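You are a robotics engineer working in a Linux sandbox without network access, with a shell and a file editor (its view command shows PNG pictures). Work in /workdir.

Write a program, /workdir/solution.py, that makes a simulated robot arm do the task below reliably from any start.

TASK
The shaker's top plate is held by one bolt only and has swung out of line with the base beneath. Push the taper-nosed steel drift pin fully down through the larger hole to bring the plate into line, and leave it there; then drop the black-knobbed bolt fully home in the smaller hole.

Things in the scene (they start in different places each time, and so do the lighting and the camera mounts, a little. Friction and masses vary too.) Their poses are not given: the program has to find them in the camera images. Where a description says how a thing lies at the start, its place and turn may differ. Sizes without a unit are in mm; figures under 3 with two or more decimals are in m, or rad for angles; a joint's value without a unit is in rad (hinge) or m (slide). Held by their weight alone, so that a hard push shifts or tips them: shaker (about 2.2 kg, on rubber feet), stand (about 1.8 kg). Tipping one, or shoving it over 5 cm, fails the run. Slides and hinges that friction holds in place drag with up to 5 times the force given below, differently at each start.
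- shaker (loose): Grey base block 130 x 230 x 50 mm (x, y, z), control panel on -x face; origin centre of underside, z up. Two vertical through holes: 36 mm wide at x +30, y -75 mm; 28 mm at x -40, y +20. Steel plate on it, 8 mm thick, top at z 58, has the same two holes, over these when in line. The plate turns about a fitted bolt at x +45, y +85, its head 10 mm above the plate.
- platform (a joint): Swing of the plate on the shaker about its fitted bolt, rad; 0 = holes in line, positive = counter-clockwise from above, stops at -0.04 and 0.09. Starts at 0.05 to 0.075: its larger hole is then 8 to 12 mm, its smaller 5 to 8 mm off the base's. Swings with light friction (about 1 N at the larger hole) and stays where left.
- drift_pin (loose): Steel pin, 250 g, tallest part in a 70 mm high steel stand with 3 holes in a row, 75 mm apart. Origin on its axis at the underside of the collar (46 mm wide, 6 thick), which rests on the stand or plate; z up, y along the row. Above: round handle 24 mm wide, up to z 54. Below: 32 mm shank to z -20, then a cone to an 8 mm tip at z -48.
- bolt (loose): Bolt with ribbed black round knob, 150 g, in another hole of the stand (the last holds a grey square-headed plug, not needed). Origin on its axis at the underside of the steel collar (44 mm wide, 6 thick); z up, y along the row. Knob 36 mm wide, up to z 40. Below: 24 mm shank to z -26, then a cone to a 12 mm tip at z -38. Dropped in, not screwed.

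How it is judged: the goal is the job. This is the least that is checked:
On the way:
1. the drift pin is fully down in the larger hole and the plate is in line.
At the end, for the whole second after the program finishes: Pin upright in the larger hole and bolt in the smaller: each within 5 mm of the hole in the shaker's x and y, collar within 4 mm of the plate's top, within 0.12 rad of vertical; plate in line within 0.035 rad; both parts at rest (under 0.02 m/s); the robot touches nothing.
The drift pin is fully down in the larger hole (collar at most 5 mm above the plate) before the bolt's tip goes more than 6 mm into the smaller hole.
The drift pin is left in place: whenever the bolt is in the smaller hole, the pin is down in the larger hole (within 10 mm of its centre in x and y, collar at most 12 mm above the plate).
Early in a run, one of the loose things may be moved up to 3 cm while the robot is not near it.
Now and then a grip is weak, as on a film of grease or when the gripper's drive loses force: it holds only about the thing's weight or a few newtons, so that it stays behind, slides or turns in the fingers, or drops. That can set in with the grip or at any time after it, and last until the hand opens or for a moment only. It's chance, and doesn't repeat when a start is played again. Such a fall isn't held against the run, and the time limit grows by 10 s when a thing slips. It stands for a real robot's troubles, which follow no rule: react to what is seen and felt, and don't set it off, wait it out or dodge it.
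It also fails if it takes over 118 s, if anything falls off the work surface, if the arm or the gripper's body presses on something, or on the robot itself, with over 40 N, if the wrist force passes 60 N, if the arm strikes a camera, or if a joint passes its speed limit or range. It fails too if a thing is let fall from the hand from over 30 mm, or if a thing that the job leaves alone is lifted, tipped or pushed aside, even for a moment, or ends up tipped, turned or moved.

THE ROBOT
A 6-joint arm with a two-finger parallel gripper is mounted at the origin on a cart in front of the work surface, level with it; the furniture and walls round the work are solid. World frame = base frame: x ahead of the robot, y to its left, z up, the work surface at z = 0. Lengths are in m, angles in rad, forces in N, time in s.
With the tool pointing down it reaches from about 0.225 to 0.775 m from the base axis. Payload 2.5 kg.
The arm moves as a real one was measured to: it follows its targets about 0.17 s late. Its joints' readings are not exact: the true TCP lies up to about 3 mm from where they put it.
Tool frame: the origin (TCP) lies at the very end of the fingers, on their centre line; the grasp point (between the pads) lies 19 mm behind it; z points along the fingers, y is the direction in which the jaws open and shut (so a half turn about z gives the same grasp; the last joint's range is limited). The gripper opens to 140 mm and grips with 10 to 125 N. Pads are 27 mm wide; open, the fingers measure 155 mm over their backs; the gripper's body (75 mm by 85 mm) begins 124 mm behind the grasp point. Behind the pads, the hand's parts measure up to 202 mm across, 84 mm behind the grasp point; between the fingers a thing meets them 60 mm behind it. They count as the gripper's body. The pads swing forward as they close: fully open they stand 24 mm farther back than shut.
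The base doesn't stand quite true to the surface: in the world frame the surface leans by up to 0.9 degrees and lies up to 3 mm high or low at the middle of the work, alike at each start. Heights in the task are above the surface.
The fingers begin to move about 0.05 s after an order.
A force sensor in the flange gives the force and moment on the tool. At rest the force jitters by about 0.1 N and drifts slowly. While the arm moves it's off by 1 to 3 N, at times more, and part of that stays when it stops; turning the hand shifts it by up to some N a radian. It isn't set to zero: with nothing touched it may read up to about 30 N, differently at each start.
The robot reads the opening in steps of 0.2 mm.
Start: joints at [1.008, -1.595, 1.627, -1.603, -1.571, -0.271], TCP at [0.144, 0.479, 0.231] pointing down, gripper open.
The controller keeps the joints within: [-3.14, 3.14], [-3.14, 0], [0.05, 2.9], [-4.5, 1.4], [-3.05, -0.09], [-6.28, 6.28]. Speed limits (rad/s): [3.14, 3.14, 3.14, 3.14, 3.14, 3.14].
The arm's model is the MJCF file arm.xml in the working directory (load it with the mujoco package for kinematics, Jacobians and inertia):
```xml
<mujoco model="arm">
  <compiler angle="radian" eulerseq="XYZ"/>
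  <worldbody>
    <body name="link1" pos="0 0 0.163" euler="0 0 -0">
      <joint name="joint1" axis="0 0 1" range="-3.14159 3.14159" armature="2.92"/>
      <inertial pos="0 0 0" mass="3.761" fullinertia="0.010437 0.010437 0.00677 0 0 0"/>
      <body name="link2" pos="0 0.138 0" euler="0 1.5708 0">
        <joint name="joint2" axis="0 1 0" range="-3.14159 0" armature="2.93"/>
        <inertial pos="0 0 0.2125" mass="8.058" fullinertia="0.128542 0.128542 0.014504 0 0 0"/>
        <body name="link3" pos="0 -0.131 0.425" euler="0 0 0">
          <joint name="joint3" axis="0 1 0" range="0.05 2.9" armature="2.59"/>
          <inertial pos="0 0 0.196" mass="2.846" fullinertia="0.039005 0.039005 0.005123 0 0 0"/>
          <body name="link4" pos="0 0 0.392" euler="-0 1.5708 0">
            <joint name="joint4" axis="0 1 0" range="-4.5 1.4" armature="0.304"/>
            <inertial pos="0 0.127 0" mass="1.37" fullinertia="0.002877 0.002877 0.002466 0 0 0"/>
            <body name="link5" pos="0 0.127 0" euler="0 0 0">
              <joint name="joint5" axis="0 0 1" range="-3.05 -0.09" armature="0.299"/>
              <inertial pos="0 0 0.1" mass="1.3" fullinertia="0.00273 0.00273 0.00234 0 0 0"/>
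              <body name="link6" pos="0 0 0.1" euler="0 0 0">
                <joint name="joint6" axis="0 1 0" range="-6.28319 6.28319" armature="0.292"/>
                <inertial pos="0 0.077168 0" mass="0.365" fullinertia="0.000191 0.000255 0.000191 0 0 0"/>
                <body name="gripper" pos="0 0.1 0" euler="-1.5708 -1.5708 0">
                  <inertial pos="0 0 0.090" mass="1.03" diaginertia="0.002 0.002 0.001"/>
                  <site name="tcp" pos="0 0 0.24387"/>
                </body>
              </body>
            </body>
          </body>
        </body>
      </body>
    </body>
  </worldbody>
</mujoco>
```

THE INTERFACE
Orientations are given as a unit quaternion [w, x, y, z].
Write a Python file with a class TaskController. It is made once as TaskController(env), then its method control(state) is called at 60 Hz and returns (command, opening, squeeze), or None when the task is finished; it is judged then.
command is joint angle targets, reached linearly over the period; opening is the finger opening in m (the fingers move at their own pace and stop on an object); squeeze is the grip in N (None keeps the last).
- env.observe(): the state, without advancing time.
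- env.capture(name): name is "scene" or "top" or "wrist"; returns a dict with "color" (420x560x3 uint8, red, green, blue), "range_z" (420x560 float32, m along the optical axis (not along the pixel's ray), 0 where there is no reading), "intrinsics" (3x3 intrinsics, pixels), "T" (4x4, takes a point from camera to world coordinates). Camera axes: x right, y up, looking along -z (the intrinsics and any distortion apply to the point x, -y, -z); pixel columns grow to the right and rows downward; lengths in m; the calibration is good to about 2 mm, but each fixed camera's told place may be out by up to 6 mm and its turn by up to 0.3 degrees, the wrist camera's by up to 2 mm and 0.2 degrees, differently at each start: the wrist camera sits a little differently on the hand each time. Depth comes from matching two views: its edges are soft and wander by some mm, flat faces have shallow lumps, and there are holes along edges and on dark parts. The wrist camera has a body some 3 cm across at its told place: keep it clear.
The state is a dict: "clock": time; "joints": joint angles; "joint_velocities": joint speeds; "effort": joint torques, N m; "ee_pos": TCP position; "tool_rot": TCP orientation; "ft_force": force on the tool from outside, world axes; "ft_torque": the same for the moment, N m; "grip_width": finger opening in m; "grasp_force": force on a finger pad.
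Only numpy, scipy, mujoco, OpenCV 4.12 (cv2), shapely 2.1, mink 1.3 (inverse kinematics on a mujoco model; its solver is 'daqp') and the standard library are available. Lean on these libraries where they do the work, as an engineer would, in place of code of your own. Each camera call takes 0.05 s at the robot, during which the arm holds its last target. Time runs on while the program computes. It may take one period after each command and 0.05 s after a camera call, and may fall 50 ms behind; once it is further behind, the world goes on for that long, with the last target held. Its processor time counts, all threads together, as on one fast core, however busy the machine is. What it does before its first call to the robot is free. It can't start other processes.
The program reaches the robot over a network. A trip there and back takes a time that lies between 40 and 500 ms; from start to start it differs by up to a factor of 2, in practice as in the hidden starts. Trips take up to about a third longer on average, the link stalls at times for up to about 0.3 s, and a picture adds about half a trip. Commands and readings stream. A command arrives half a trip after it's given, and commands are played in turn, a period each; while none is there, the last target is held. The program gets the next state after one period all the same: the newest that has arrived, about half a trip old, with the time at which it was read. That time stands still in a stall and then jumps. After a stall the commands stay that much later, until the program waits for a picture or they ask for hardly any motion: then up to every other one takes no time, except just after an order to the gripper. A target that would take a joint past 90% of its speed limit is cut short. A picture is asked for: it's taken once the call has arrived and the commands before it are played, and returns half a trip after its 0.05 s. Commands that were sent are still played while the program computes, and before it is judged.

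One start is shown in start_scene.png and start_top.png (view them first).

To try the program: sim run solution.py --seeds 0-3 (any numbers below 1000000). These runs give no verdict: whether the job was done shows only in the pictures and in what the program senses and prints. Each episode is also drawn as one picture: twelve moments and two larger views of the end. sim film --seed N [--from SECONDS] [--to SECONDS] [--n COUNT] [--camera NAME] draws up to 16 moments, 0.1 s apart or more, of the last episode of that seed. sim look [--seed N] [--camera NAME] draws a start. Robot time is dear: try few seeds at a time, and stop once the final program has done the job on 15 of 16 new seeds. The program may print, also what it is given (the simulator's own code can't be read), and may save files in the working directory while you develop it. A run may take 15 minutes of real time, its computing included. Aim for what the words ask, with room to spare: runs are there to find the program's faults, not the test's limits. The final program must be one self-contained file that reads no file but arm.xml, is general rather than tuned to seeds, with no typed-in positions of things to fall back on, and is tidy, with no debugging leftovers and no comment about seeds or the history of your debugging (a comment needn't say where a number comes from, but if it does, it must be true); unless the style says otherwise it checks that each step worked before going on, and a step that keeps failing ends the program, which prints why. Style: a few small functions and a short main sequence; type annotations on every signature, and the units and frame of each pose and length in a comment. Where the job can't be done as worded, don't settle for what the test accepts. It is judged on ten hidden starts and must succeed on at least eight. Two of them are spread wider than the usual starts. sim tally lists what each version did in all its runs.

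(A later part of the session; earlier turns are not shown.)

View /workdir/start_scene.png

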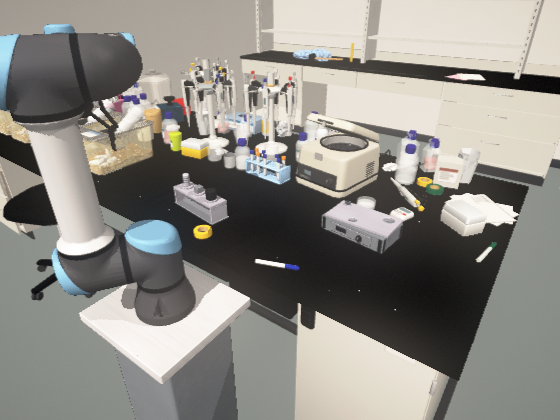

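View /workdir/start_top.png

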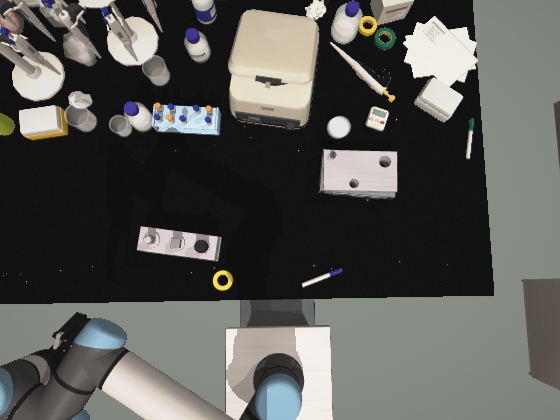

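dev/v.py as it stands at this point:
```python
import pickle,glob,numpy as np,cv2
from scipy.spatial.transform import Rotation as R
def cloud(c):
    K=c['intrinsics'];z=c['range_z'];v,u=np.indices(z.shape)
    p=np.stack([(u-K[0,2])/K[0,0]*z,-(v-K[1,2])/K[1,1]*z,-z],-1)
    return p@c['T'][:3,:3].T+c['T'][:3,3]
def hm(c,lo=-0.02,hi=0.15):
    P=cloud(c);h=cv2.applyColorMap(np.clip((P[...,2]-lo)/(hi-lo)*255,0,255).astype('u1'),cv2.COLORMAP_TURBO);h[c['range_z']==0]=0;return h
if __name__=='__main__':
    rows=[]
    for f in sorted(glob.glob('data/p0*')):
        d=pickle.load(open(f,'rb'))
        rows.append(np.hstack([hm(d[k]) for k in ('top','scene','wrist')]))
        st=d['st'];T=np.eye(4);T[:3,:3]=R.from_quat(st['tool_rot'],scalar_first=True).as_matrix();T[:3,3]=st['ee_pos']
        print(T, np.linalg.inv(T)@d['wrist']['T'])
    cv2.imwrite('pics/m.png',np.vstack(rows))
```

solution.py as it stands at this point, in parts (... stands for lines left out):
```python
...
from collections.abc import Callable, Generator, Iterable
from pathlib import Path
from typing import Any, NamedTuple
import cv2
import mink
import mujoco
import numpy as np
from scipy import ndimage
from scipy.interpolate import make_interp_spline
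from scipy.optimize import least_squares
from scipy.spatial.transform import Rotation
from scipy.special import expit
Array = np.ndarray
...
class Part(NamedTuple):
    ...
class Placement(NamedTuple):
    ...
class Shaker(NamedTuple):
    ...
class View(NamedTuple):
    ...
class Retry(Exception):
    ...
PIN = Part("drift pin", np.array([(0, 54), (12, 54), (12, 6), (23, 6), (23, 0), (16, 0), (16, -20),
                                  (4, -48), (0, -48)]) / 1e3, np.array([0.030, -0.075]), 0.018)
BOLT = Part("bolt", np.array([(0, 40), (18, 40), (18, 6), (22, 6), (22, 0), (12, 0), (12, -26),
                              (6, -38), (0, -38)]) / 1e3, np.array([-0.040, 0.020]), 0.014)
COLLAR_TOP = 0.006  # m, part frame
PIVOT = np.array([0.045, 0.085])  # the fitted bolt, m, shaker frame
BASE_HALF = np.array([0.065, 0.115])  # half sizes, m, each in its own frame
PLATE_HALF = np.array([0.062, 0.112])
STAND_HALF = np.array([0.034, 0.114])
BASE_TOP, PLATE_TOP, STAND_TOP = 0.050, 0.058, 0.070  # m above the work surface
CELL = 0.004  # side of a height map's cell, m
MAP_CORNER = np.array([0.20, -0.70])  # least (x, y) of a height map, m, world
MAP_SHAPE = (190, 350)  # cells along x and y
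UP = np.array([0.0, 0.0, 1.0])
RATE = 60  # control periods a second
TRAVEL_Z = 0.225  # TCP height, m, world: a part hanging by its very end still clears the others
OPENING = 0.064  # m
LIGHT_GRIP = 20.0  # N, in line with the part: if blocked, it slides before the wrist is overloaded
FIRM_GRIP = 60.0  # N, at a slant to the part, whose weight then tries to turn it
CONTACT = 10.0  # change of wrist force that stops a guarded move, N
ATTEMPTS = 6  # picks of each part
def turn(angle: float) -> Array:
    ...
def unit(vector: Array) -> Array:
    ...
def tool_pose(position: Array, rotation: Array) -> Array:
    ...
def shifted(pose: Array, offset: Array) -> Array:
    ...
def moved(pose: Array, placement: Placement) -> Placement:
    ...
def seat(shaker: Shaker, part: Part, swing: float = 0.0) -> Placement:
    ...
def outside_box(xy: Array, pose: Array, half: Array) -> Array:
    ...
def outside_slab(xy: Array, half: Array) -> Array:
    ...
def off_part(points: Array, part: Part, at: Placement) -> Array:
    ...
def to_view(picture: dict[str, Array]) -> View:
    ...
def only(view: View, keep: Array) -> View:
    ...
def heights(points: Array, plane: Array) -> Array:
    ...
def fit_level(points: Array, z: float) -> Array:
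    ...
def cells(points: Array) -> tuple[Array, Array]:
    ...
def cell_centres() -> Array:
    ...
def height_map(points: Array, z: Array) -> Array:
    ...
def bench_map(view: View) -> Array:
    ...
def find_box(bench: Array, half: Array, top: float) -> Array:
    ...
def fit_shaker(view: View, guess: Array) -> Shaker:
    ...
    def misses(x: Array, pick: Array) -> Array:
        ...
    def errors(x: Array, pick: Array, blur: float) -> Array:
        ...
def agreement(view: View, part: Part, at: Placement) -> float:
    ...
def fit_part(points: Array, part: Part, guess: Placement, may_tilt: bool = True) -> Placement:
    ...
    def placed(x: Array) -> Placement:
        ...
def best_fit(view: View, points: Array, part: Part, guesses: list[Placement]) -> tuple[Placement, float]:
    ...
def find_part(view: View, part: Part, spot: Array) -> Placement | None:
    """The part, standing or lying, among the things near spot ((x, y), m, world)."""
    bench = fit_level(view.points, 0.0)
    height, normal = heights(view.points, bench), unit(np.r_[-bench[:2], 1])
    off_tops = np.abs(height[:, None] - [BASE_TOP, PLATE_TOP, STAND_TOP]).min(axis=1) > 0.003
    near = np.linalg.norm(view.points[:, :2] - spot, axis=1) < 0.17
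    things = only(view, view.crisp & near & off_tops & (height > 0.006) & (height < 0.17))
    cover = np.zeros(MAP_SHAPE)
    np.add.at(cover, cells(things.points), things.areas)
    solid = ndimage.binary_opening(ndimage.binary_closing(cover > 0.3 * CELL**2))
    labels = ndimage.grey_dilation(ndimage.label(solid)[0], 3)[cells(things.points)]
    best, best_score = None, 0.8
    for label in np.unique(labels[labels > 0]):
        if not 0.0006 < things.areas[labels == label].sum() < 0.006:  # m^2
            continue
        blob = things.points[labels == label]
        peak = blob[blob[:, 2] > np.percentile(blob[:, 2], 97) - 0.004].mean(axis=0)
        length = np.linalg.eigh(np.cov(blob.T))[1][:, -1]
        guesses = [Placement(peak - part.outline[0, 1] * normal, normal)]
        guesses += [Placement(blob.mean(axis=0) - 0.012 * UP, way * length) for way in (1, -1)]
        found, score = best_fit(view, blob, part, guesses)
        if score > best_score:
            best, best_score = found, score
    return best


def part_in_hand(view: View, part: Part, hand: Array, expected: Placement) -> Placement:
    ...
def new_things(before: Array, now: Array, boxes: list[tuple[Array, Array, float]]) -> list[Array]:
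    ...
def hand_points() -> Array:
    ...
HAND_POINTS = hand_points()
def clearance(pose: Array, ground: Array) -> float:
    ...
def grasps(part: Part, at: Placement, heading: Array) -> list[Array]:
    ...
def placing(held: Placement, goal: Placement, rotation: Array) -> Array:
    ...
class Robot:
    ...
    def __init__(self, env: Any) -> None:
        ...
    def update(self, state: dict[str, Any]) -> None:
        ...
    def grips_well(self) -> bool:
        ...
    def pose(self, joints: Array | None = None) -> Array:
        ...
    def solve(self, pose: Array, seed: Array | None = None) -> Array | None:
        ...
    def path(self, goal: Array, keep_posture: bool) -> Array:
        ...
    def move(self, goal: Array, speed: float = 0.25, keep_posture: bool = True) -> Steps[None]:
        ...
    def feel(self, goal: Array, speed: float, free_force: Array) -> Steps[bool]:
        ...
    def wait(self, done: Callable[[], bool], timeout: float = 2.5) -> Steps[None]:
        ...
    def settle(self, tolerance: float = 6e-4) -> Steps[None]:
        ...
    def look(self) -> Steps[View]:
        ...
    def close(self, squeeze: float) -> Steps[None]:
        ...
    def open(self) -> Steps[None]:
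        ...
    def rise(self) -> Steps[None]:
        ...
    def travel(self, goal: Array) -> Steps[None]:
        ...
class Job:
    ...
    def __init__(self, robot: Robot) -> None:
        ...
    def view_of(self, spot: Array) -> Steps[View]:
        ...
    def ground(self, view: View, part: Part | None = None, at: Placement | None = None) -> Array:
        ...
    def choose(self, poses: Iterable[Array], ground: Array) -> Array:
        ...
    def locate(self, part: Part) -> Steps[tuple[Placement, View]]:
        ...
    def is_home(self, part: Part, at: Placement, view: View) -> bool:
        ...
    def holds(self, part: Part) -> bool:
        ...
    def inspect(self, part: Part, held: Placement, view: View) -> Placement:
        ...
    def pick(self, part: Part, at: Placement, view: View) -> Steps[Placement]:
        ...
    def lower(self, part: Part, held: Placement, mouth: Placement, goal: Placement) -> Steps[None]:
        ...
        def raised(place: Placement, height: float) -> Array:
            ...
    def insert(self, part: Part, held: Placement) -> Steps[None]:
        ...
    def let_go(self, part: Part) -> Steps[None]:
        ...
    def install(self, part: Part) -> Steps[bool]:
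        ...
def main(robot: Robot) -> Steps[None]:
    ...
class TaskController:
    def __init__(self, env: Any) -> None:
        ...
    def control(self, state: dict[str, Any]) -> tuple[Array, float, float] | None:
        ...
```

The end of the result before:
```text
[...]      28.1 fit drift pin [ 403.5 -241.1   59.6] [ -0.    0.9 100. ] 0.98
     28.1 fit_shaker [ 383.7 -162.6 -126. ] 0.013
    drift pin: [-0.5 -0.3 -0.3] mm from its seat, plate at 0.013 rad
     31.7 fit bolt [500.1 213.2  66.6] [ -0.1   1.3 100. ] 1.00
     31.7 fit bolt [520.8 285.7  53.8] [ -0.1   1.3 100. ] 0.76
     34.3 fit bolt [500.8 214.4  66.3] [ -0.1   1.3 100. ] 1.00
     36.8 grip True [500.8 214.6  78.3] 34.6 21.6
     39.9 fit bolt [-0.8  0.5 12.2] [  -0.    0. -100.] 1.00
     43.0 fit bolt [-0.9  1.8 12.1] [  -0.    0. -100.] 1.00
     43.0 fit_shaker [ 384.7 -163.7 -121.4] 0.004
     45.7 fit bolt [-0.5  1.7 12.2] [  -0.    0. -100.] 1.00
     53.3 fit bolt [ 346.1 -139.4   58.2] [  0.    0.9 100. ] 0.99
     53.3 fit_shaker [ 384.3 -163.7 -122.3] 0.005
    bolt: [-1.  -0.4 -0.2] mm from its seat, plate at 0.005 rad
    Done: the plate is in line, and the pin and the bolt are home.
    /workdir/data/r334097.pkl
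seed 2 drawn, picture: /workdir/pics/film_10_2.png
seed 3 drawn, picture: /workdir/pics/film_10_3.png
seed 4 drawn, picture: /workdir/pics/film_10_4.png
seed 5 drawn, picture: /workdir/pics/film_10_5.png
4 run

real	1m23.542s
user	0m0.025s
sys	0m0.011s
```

```bash
cd /workdir; python - <<'E'
s=open('solution.py').read()
def rep(a,b):
    global s
    assert s.count(a)==1,a
    s=s.replace(a,b)
rep("None, 0.8\n","None, 0.84\n")
rep('''        if score > best_score:
            best, best_score = found, score
    return best

''','''        ends = found.origin + part.outline[[0, -1], 1:] * found.up
        if score > best_score and heights(ends, bench).min() > 0:
            best, best_score = found, score
    return best

''')
open('solution.py','w').write(s)
E
cat > dev/drop.py <<'E'
def HOOK(s,st,r):
    if not hasattr(s,'h'):
        rng=np.random.default_rng(round(s.env.pics[0][3]['T'][0,3]*1e6)+SALT)
        s.h=dict(which=rng.integers(2),dist=rng.uniform(.01,.3),n=0,p=None,done=False)
    h=s.h; w=st['grip_width']
    if not h['done'] and s.robot.opening==0 and abs(w-(.023,.035)[h['which']])<.003 and st['grasp_force']>5:
        p=s.robot.pose()[:3,3]
        if h['p'] is None: h['p']=p; h['c']=st['clock']
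        if np.linalg.norm((p-h['p'])[:2])>h['dist'] or st['clock']>h['c']+7.5: h['done']=True; h['n']=14; print(_t(),'FORCED DROP',p*1e3); h['w']=w
    if h['n']>0: h['n']-=1; return r[0],h['w']+.008,r[2]
    return r
SALT=0
E
cat solution.py dev/wrap.py dev/drop.py > dbg.py; time sim run dbg.py --seeds 6-9
```

```text
seed 6: ran (72.38 s, 4.46 s of it while the program computed)
  peaks (forces smoothed over 0.04 s; joint_speed as a share of its limit): {'wrist_N': 12.1, 'joint_speed': 0.58}
  printed:
      5.5 fit drift pin [586.  -90.5  69.9] [  0.1   1.1 100. ] 1.00
      8.2 fit drift pin [586.4 -89.3  70.2] [  0.1   1.1 100. ] 0.97
     11.1 grip True [586.5 -89.2  82.3] 23.0 20.2
     14.2 fit drift pin [-0.5  2.  12. ] [   0.    0. -100.] 0.98
     16.8 fit drift pin [-0.6  1.6 11.9] [   0.    0. -100.] 0.97
     16.8 fit_shaker [497.8 227.9 -64.9] 0.060
     19.5 fit drift pin [-0.6  1.8 11.9] [   0.    0. -100.] 0.96
     27.8 fit drift pin [522.9 150.1  55.2] [  0.1   1.3 100. ] 1.00
     27.8 fit_shaker [497.6 227.7 -71.6] 0.009
    drift pin: [ 0.8 -0.6 -0.2] mm from its seat, plate at 0.009 rad
     30.4 fit bolt [ 580.2 -164.7   70.7] [  0.1   1.1 100. ] 1.00
     30.4 fit bolt [593.7 -14.2  56.9] [  0.1   1.1 100. ] 0.66
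     33.0 fit bolt [ 580.6 -163.    71.1] [  0.1   1.1 100. ] 1.00
     35.5 grip True [ 580.6 -162.9   83.2] 34.6 21.7
     38.7 fit bolt [-1.4  1.6 12. ] [  -0.    0. -100.] 1.00
     39.2 FORCED DROP [ 561.  -105.3  225. ]
     39.8 grip False [ 569.9 -130.6  224.8] 37.0 0.0
    bolt, at 42 s: it is not between the fingers
     45.1 fit bolt [594.2 -15.2  56.6] [  0.1   1.2 100. ] 0.67
     63.8 fit bolt [370.1 133.   19. ] [ 48.4 -86.8 -11.2] 0.98
    bolt, at 64 s: there is no room for the hand
     65.7 fit bolt [370.  132.8  19. ] [ 46.4 -87.8 -11.5] 1.00
    bolt, at 66 s: there is no room for the hand
     66.9 fit bolt [370.  132.9  18.9] [ 47.9 -87.1 -11.1] 0.99
    bolt, at 67 s: there is no room for the hand
     68.0 fit bolt [370.  132.7  18.9] [ 47.1 -87.5 -11.4] 1.00
    bolt, at 68 s: there is no room for the hand
     69.5 fit bolt [369.9 132.8  18.9] [ 47.4 -87.3 -11.5] 0.99
    bolt, at 69 s: there is no room for the hand
     70.6 fit bolt [369.7 133.6  19. ] [ 47.1 -87.5 -11.1] 1.00
    Stopped: the bolt is not home after 6 attempts.
    /workdir/data/r341873.pkl
seed 7: ran (81.97 s, 3.41 s of it while the program computed)
  peaks (forces smoothed over 0.04 s; joint_speed as a share of its limit): {'wrist_N': 11.37, 'joint_speed': 0.56}
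  printed:
      3.9 fit drift pin [457.9 114.2  67.4] [ -0.1   1.5 100. ] 0.99
      6.2 fit drift pin [457.9 115.2  67.5] [ -0.1   1.5 100. ] 0.99
      8.9 grip True [457.8 115.4  79.4] 23.2 14.2
     11.8 fit drift pin [-0.4 -0.1 12.2] [  -0.   -0. -100.] 0.97
     15.1 fit drift pin [-0.4 -0.3 12.3] [  -0.   -0. -100.] 0.98
     15.1 fit_shaker [ 579.8 -271.6 -149.4] 0.052
     17.4 fit drift pin [-0.3  0.1 12.3] [  -0.   -0. -100.] 0.98
     25.2 fit drift pin [ 598.4 -351.6   61.2] [ -0.    1.2 100. ] 0.99
     25.2 fit_shaker [ 579.4 -270.9 -158.3] 0.016
    drift pin: [ 1.2 -1.9  0. ] mm from its seat, plate at 0.016 rad
     28.7 fit bolt [473.2 188.   54.4] [ -0.1   1.4 100. ] 0.77
     28.7 fit bolt [488.  262.8  65.4] [ -0.1   1.4 100. ] 0.99
     31.3 fit bolt [488.2 264.2  66. ] [ -0.1   1.4 100. ] 0.96
     33.6 grip True [488.3 264.4  78.1] 34.8 21.2
     36.4 fit bolt [-2.2 -0.1 12.1] [   0.   -0. -100.] 1.00
     37.5 FORCED DROP [506.9  34.7 225. ]
     37.8 grip False [504.1  86.8 225. ] 35.7 6.8
    bolt, at 40 s: it is not between the fingers
     59.3 fit bolt [ 410.7 -167.7   22.4] [ -0.2  99.2 -12.9] 0.98
     62.5 fit bolt [ 410.8 -168.6   23.1] [ -0.2  99.2 -12.9] 0.98
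     64.8 grip True [ 410.8 -147.9   17.8] 32.2 49.3
     67.6 fit bolt [-18.9   0.2  10.2] [ 81.9  -0.  -57.4] 1.00
     69.8 fit bolt [-19.1  -0.   10.3] [ 81.9  -0.  -57.4] 1.00
     69.8 fit_shaker [ 581.  -271.  -155.4] 0.010
     72.6 fit bolt [-19.3   0.2  10.3] [ 81.9  -0.  -57.4] 1.00
     80.3 fit bolt [ 544.1 -246.    59.8] [ -0.    1.2 100. ] 1.00
     80.3 fit_shaker [ 580.4 -271.  -159.4] 0.017
    bolt: [-0.  -1.1  0.2] mm from its seat, plate at 0.017 rad
    Done: the plate is in line, and the pin and the bolt are home.
    /workdir/data/r358915.pkl
seed 8: ran (69.53 s, 2.73 s of it while the program computed)
  peaks (forces smoothed over 0.04 s; joint_speed as a share of its limit): {'wrist_N': 9.64, 'joint_speed': 0.55}
  printed:
      5.6 fit drift pin [ 556.4 -172.8   71.3] [ -0.1   1.  100. ] 0.99
      8.2 fit drift pin [ 556.  -171.3   71.2] [ -0.1   1.  100. ] 0.99
     11.0 grip True [ 556.  -171.2   83.3] 23.0 20.6
     13.8 fit drift pin [-0.8  0.2 12.2] [  -0.    0. -100.] 0.97
     16.9 fit drift pin [-0.8  0.5 12.3] [  -0.    0. -100.] 0.97
     16.9 fit_shaker [425.9 340.9 185.1] 0.057
     19.5 fit drift pin [-0.7 -0.2 12.3] [  -0.    0. -100.] 0.95
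     27.7 fit drift pin [470.3 271.6  54.5] [ -0.3   1.3 100. ] 1.00
     27.7 fit_shaker [425.5 340.8 178.5] 0.017
    drift pin: [ 2.  -0.7 -0.2] mm from its seat, plate at 0.017 rad
     31.0 fit bolt [ 534.7 -100.3   58.7] [ -0.1   1.  100. ] 0.72
     31.0 fit bolt [ 579.  -243.5   72.1] [ -0.1   1.  100. ] 0.99
     33.5 fit bolt [ 578.9 -242.1   72.1] [ -0.1   1.  100. ] 1.00
     35.8 grip True [ 578.9 -242.    84.1] 34.6 21.2
     38.7 fit bolt [-0.7  0.  12.2] [  -0.   -0. -100.] 1.00
     39.8 FORCED DROP [514.  -46.7 225. ]
     40.3 grip False [527.7 -85.5 225. ] 37.0 0.0
    bolt, at 42 s: it is not between the fingers
     45.6 fit bolt [479.2  36.5  21.4] [-37.1  92.  -12.4] 0.99
     48.8 fit bolt [479.7  36.3  21.6] [-37.1  92.  -12.4] 0.99
     51.3 grip True [472.   55.4  16.3] 32.2 49.3
     54.3 fit bolt [-18.8  -0.4  10.5] [ 81.9  -0.  -57.4] 1.00
     57.0 fit bolt [-19.1  -0.3  10.5] [ 81.9  -0.  -57.4] 1.00
     57.0 fit_shaker [426.8 340.5 179.8] 0.013
     60.0 fit bolt [-19.2  -0.4  10.5] [ 81.9  -0.  -57.4] 1.00
     67.9 fit bolt [385.1 351.2  53.3] [ -0.3   1.3 100. ] 1.00
     67.9 fit_shaker [426.6 340.2 180. ] 0.018
    bolt: [ 1.4 -1.5 -0.1] mm from its seat, plate at 0.018 rad
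    Done: the plate is in line, and the pin and the bolt are home.
    /workdir/data/r332998.pkl
seed 9: stopped at 118.01 s: out of time (118.01 s, 6.03 s of it while the program computed)
  peaks (forces smoothed over 0.04 s; joint_speed as a share of its limit): {'wrist_N': 4.48, 'joint_speed': 0.58}
  printed:
      4.7 fit drift pin [463.   69.7  69. ] [  0.1   0.9 100. ] 0.99
      7.4 fit drift pin [462.8  70.8  68.9] [  0.1   0.9 100. ] 0.99
     10.3 grip True [462.8  70.9  80.9] 23.0 21.1
     13.3 fit drift pin [-0.2  2.1 12.3] [   0.    0. -100.] 0.99
     16.5 fit drift pin [-0.4  2.4 12.5] [   0.    0. -100.] 0.93
     16.5 fit_shaker [ 483.  -233.3  178.8] 0.050
     19.1 fit drift pin [-0.2  2.8 12.5] [   0.    0. -100.] 0.95
     27.6 fit drift pin [ 523.8 -302.6   61.5] [  0.1   0.7 100. ] 1.00
     27.6 fit_shaker [ 482.4 -233.3  173.9] 0.008
    drift pin: [-1.1 -0.6 -0.3] mm from its seat, plate at 0.008 rad
     30.8 fit bolt [425.5 136.6  56.4] [  0.1   0.9 100. ] 0.68
     30.8 fit bolt [497.8   5.3  69.7] [  0.1   0.9 100. ] 1.00
     33.6 fit bolt [497.5   6.6  69.5] [  0.1   0.9 100. ] 1.00
     36.1 grip True [497.5   6.7  81.6] 34.6 21.6
     39.2 fit bolt [-1.8  1.7 12.2] [   0.    0. -100.] 1.00
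     39.5 FORCED DROP [492.9 -26.4 225. ]
     40.0 grip False [495.8  -5.3 224.9] 35.5 7.3
    bolt, at 42 s: it is not between the fingers
     44.6 fit bolt [498.9 -72.8  40.9] [   0.2   -0.6 -100. ] 0.99
     44.6 fit bolt [ 525.3 -301.8   68.4] [  0.9  -7.9 -99.7] 0.72
    bolt, at 67 s: it is nowhere to be seen
     69.8 fit bolt [499.3 -72.4  41. ] [  -0.7   -0.9 -100. ] 0.98
     69.8 fit bolt [ 525.2 -301.6   68.3] [  2.3  -6.7 -99.8] 0.66
     79.1 fit bolt [499.9 -71.7  40.9] [  -1.7    0.6 -100. ] 0.98
    bolt, at 85 s: it is nowhere to be seen
     87.8 fit bolt [499.1 -72.9  41. ] [  -0.3   -1.2 -100. ] 0.99
     87.8 fit bolt [ 524.9 -301.6   68.8] [  1.8  -9.4 -99.5] 0.69
     99.6 fit bolt [499.2 -71.6  40.8] [  -0.6    0.5 -100. ] 0.97
    bolt, at 103 s: it is nowhere to be seen
    105.8 fit bolt [498.5 -72.3  40.8] [  -0.7   -0.6 -100. ] 0.99
    105.8 fit bolt [ 525.4 -302.    68.4] [  2.4  -8.2 -99.6] 0.66
seed 6 drawn, picture: /workdir/pics/film_14_6.png
seed 7 drawn, picture: /workdir/pics/film_14_7.png
seed 8 drawn, picture: /workdir/pics/film_14_8.png
seed 9 drawn, picture: /workdir/pics/film_14_9.png
4 run

real	2m42.786s
user	0m0.037s
sys	0m0.007s
```

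View /workdir/pics/film_14_6.png

```bash
cd /workdir; cat > dev/show.py <<'E'
import sys; sys.path[:0]=['dev','.']
import pickle,cv2,numpy as np
ims=[]
for a in sys.argv[1:]:
    f,t0,t1=a.split(':')
    for n,t,p,c in pickle.load(open(f'data/r{f}.pkl','rb'))['pics']:
        if float(t0)<t<float(t1):
            im=c['color'][...,::-1].copy(); cv2.putText(im,f'{f} {t:.1f} {p[:2,3].round(2)}',(5,20),0,.6,(0,255,255),2); ims.append(im)
while len(ims)%4: ims.append(ims[0]*0)
cv2.imwrite('pics/m.png',cv2.resize(np.vstack([np.hstack(ims[i:i+4]) for i in range(0,len(ims),4)]),None,fx=.8,fy=.8,interpolation=cv2.INTER_AREA))
E
python dev/show.py 341873:42:64 358915:41:60
```

View /workdir/pics/m.png

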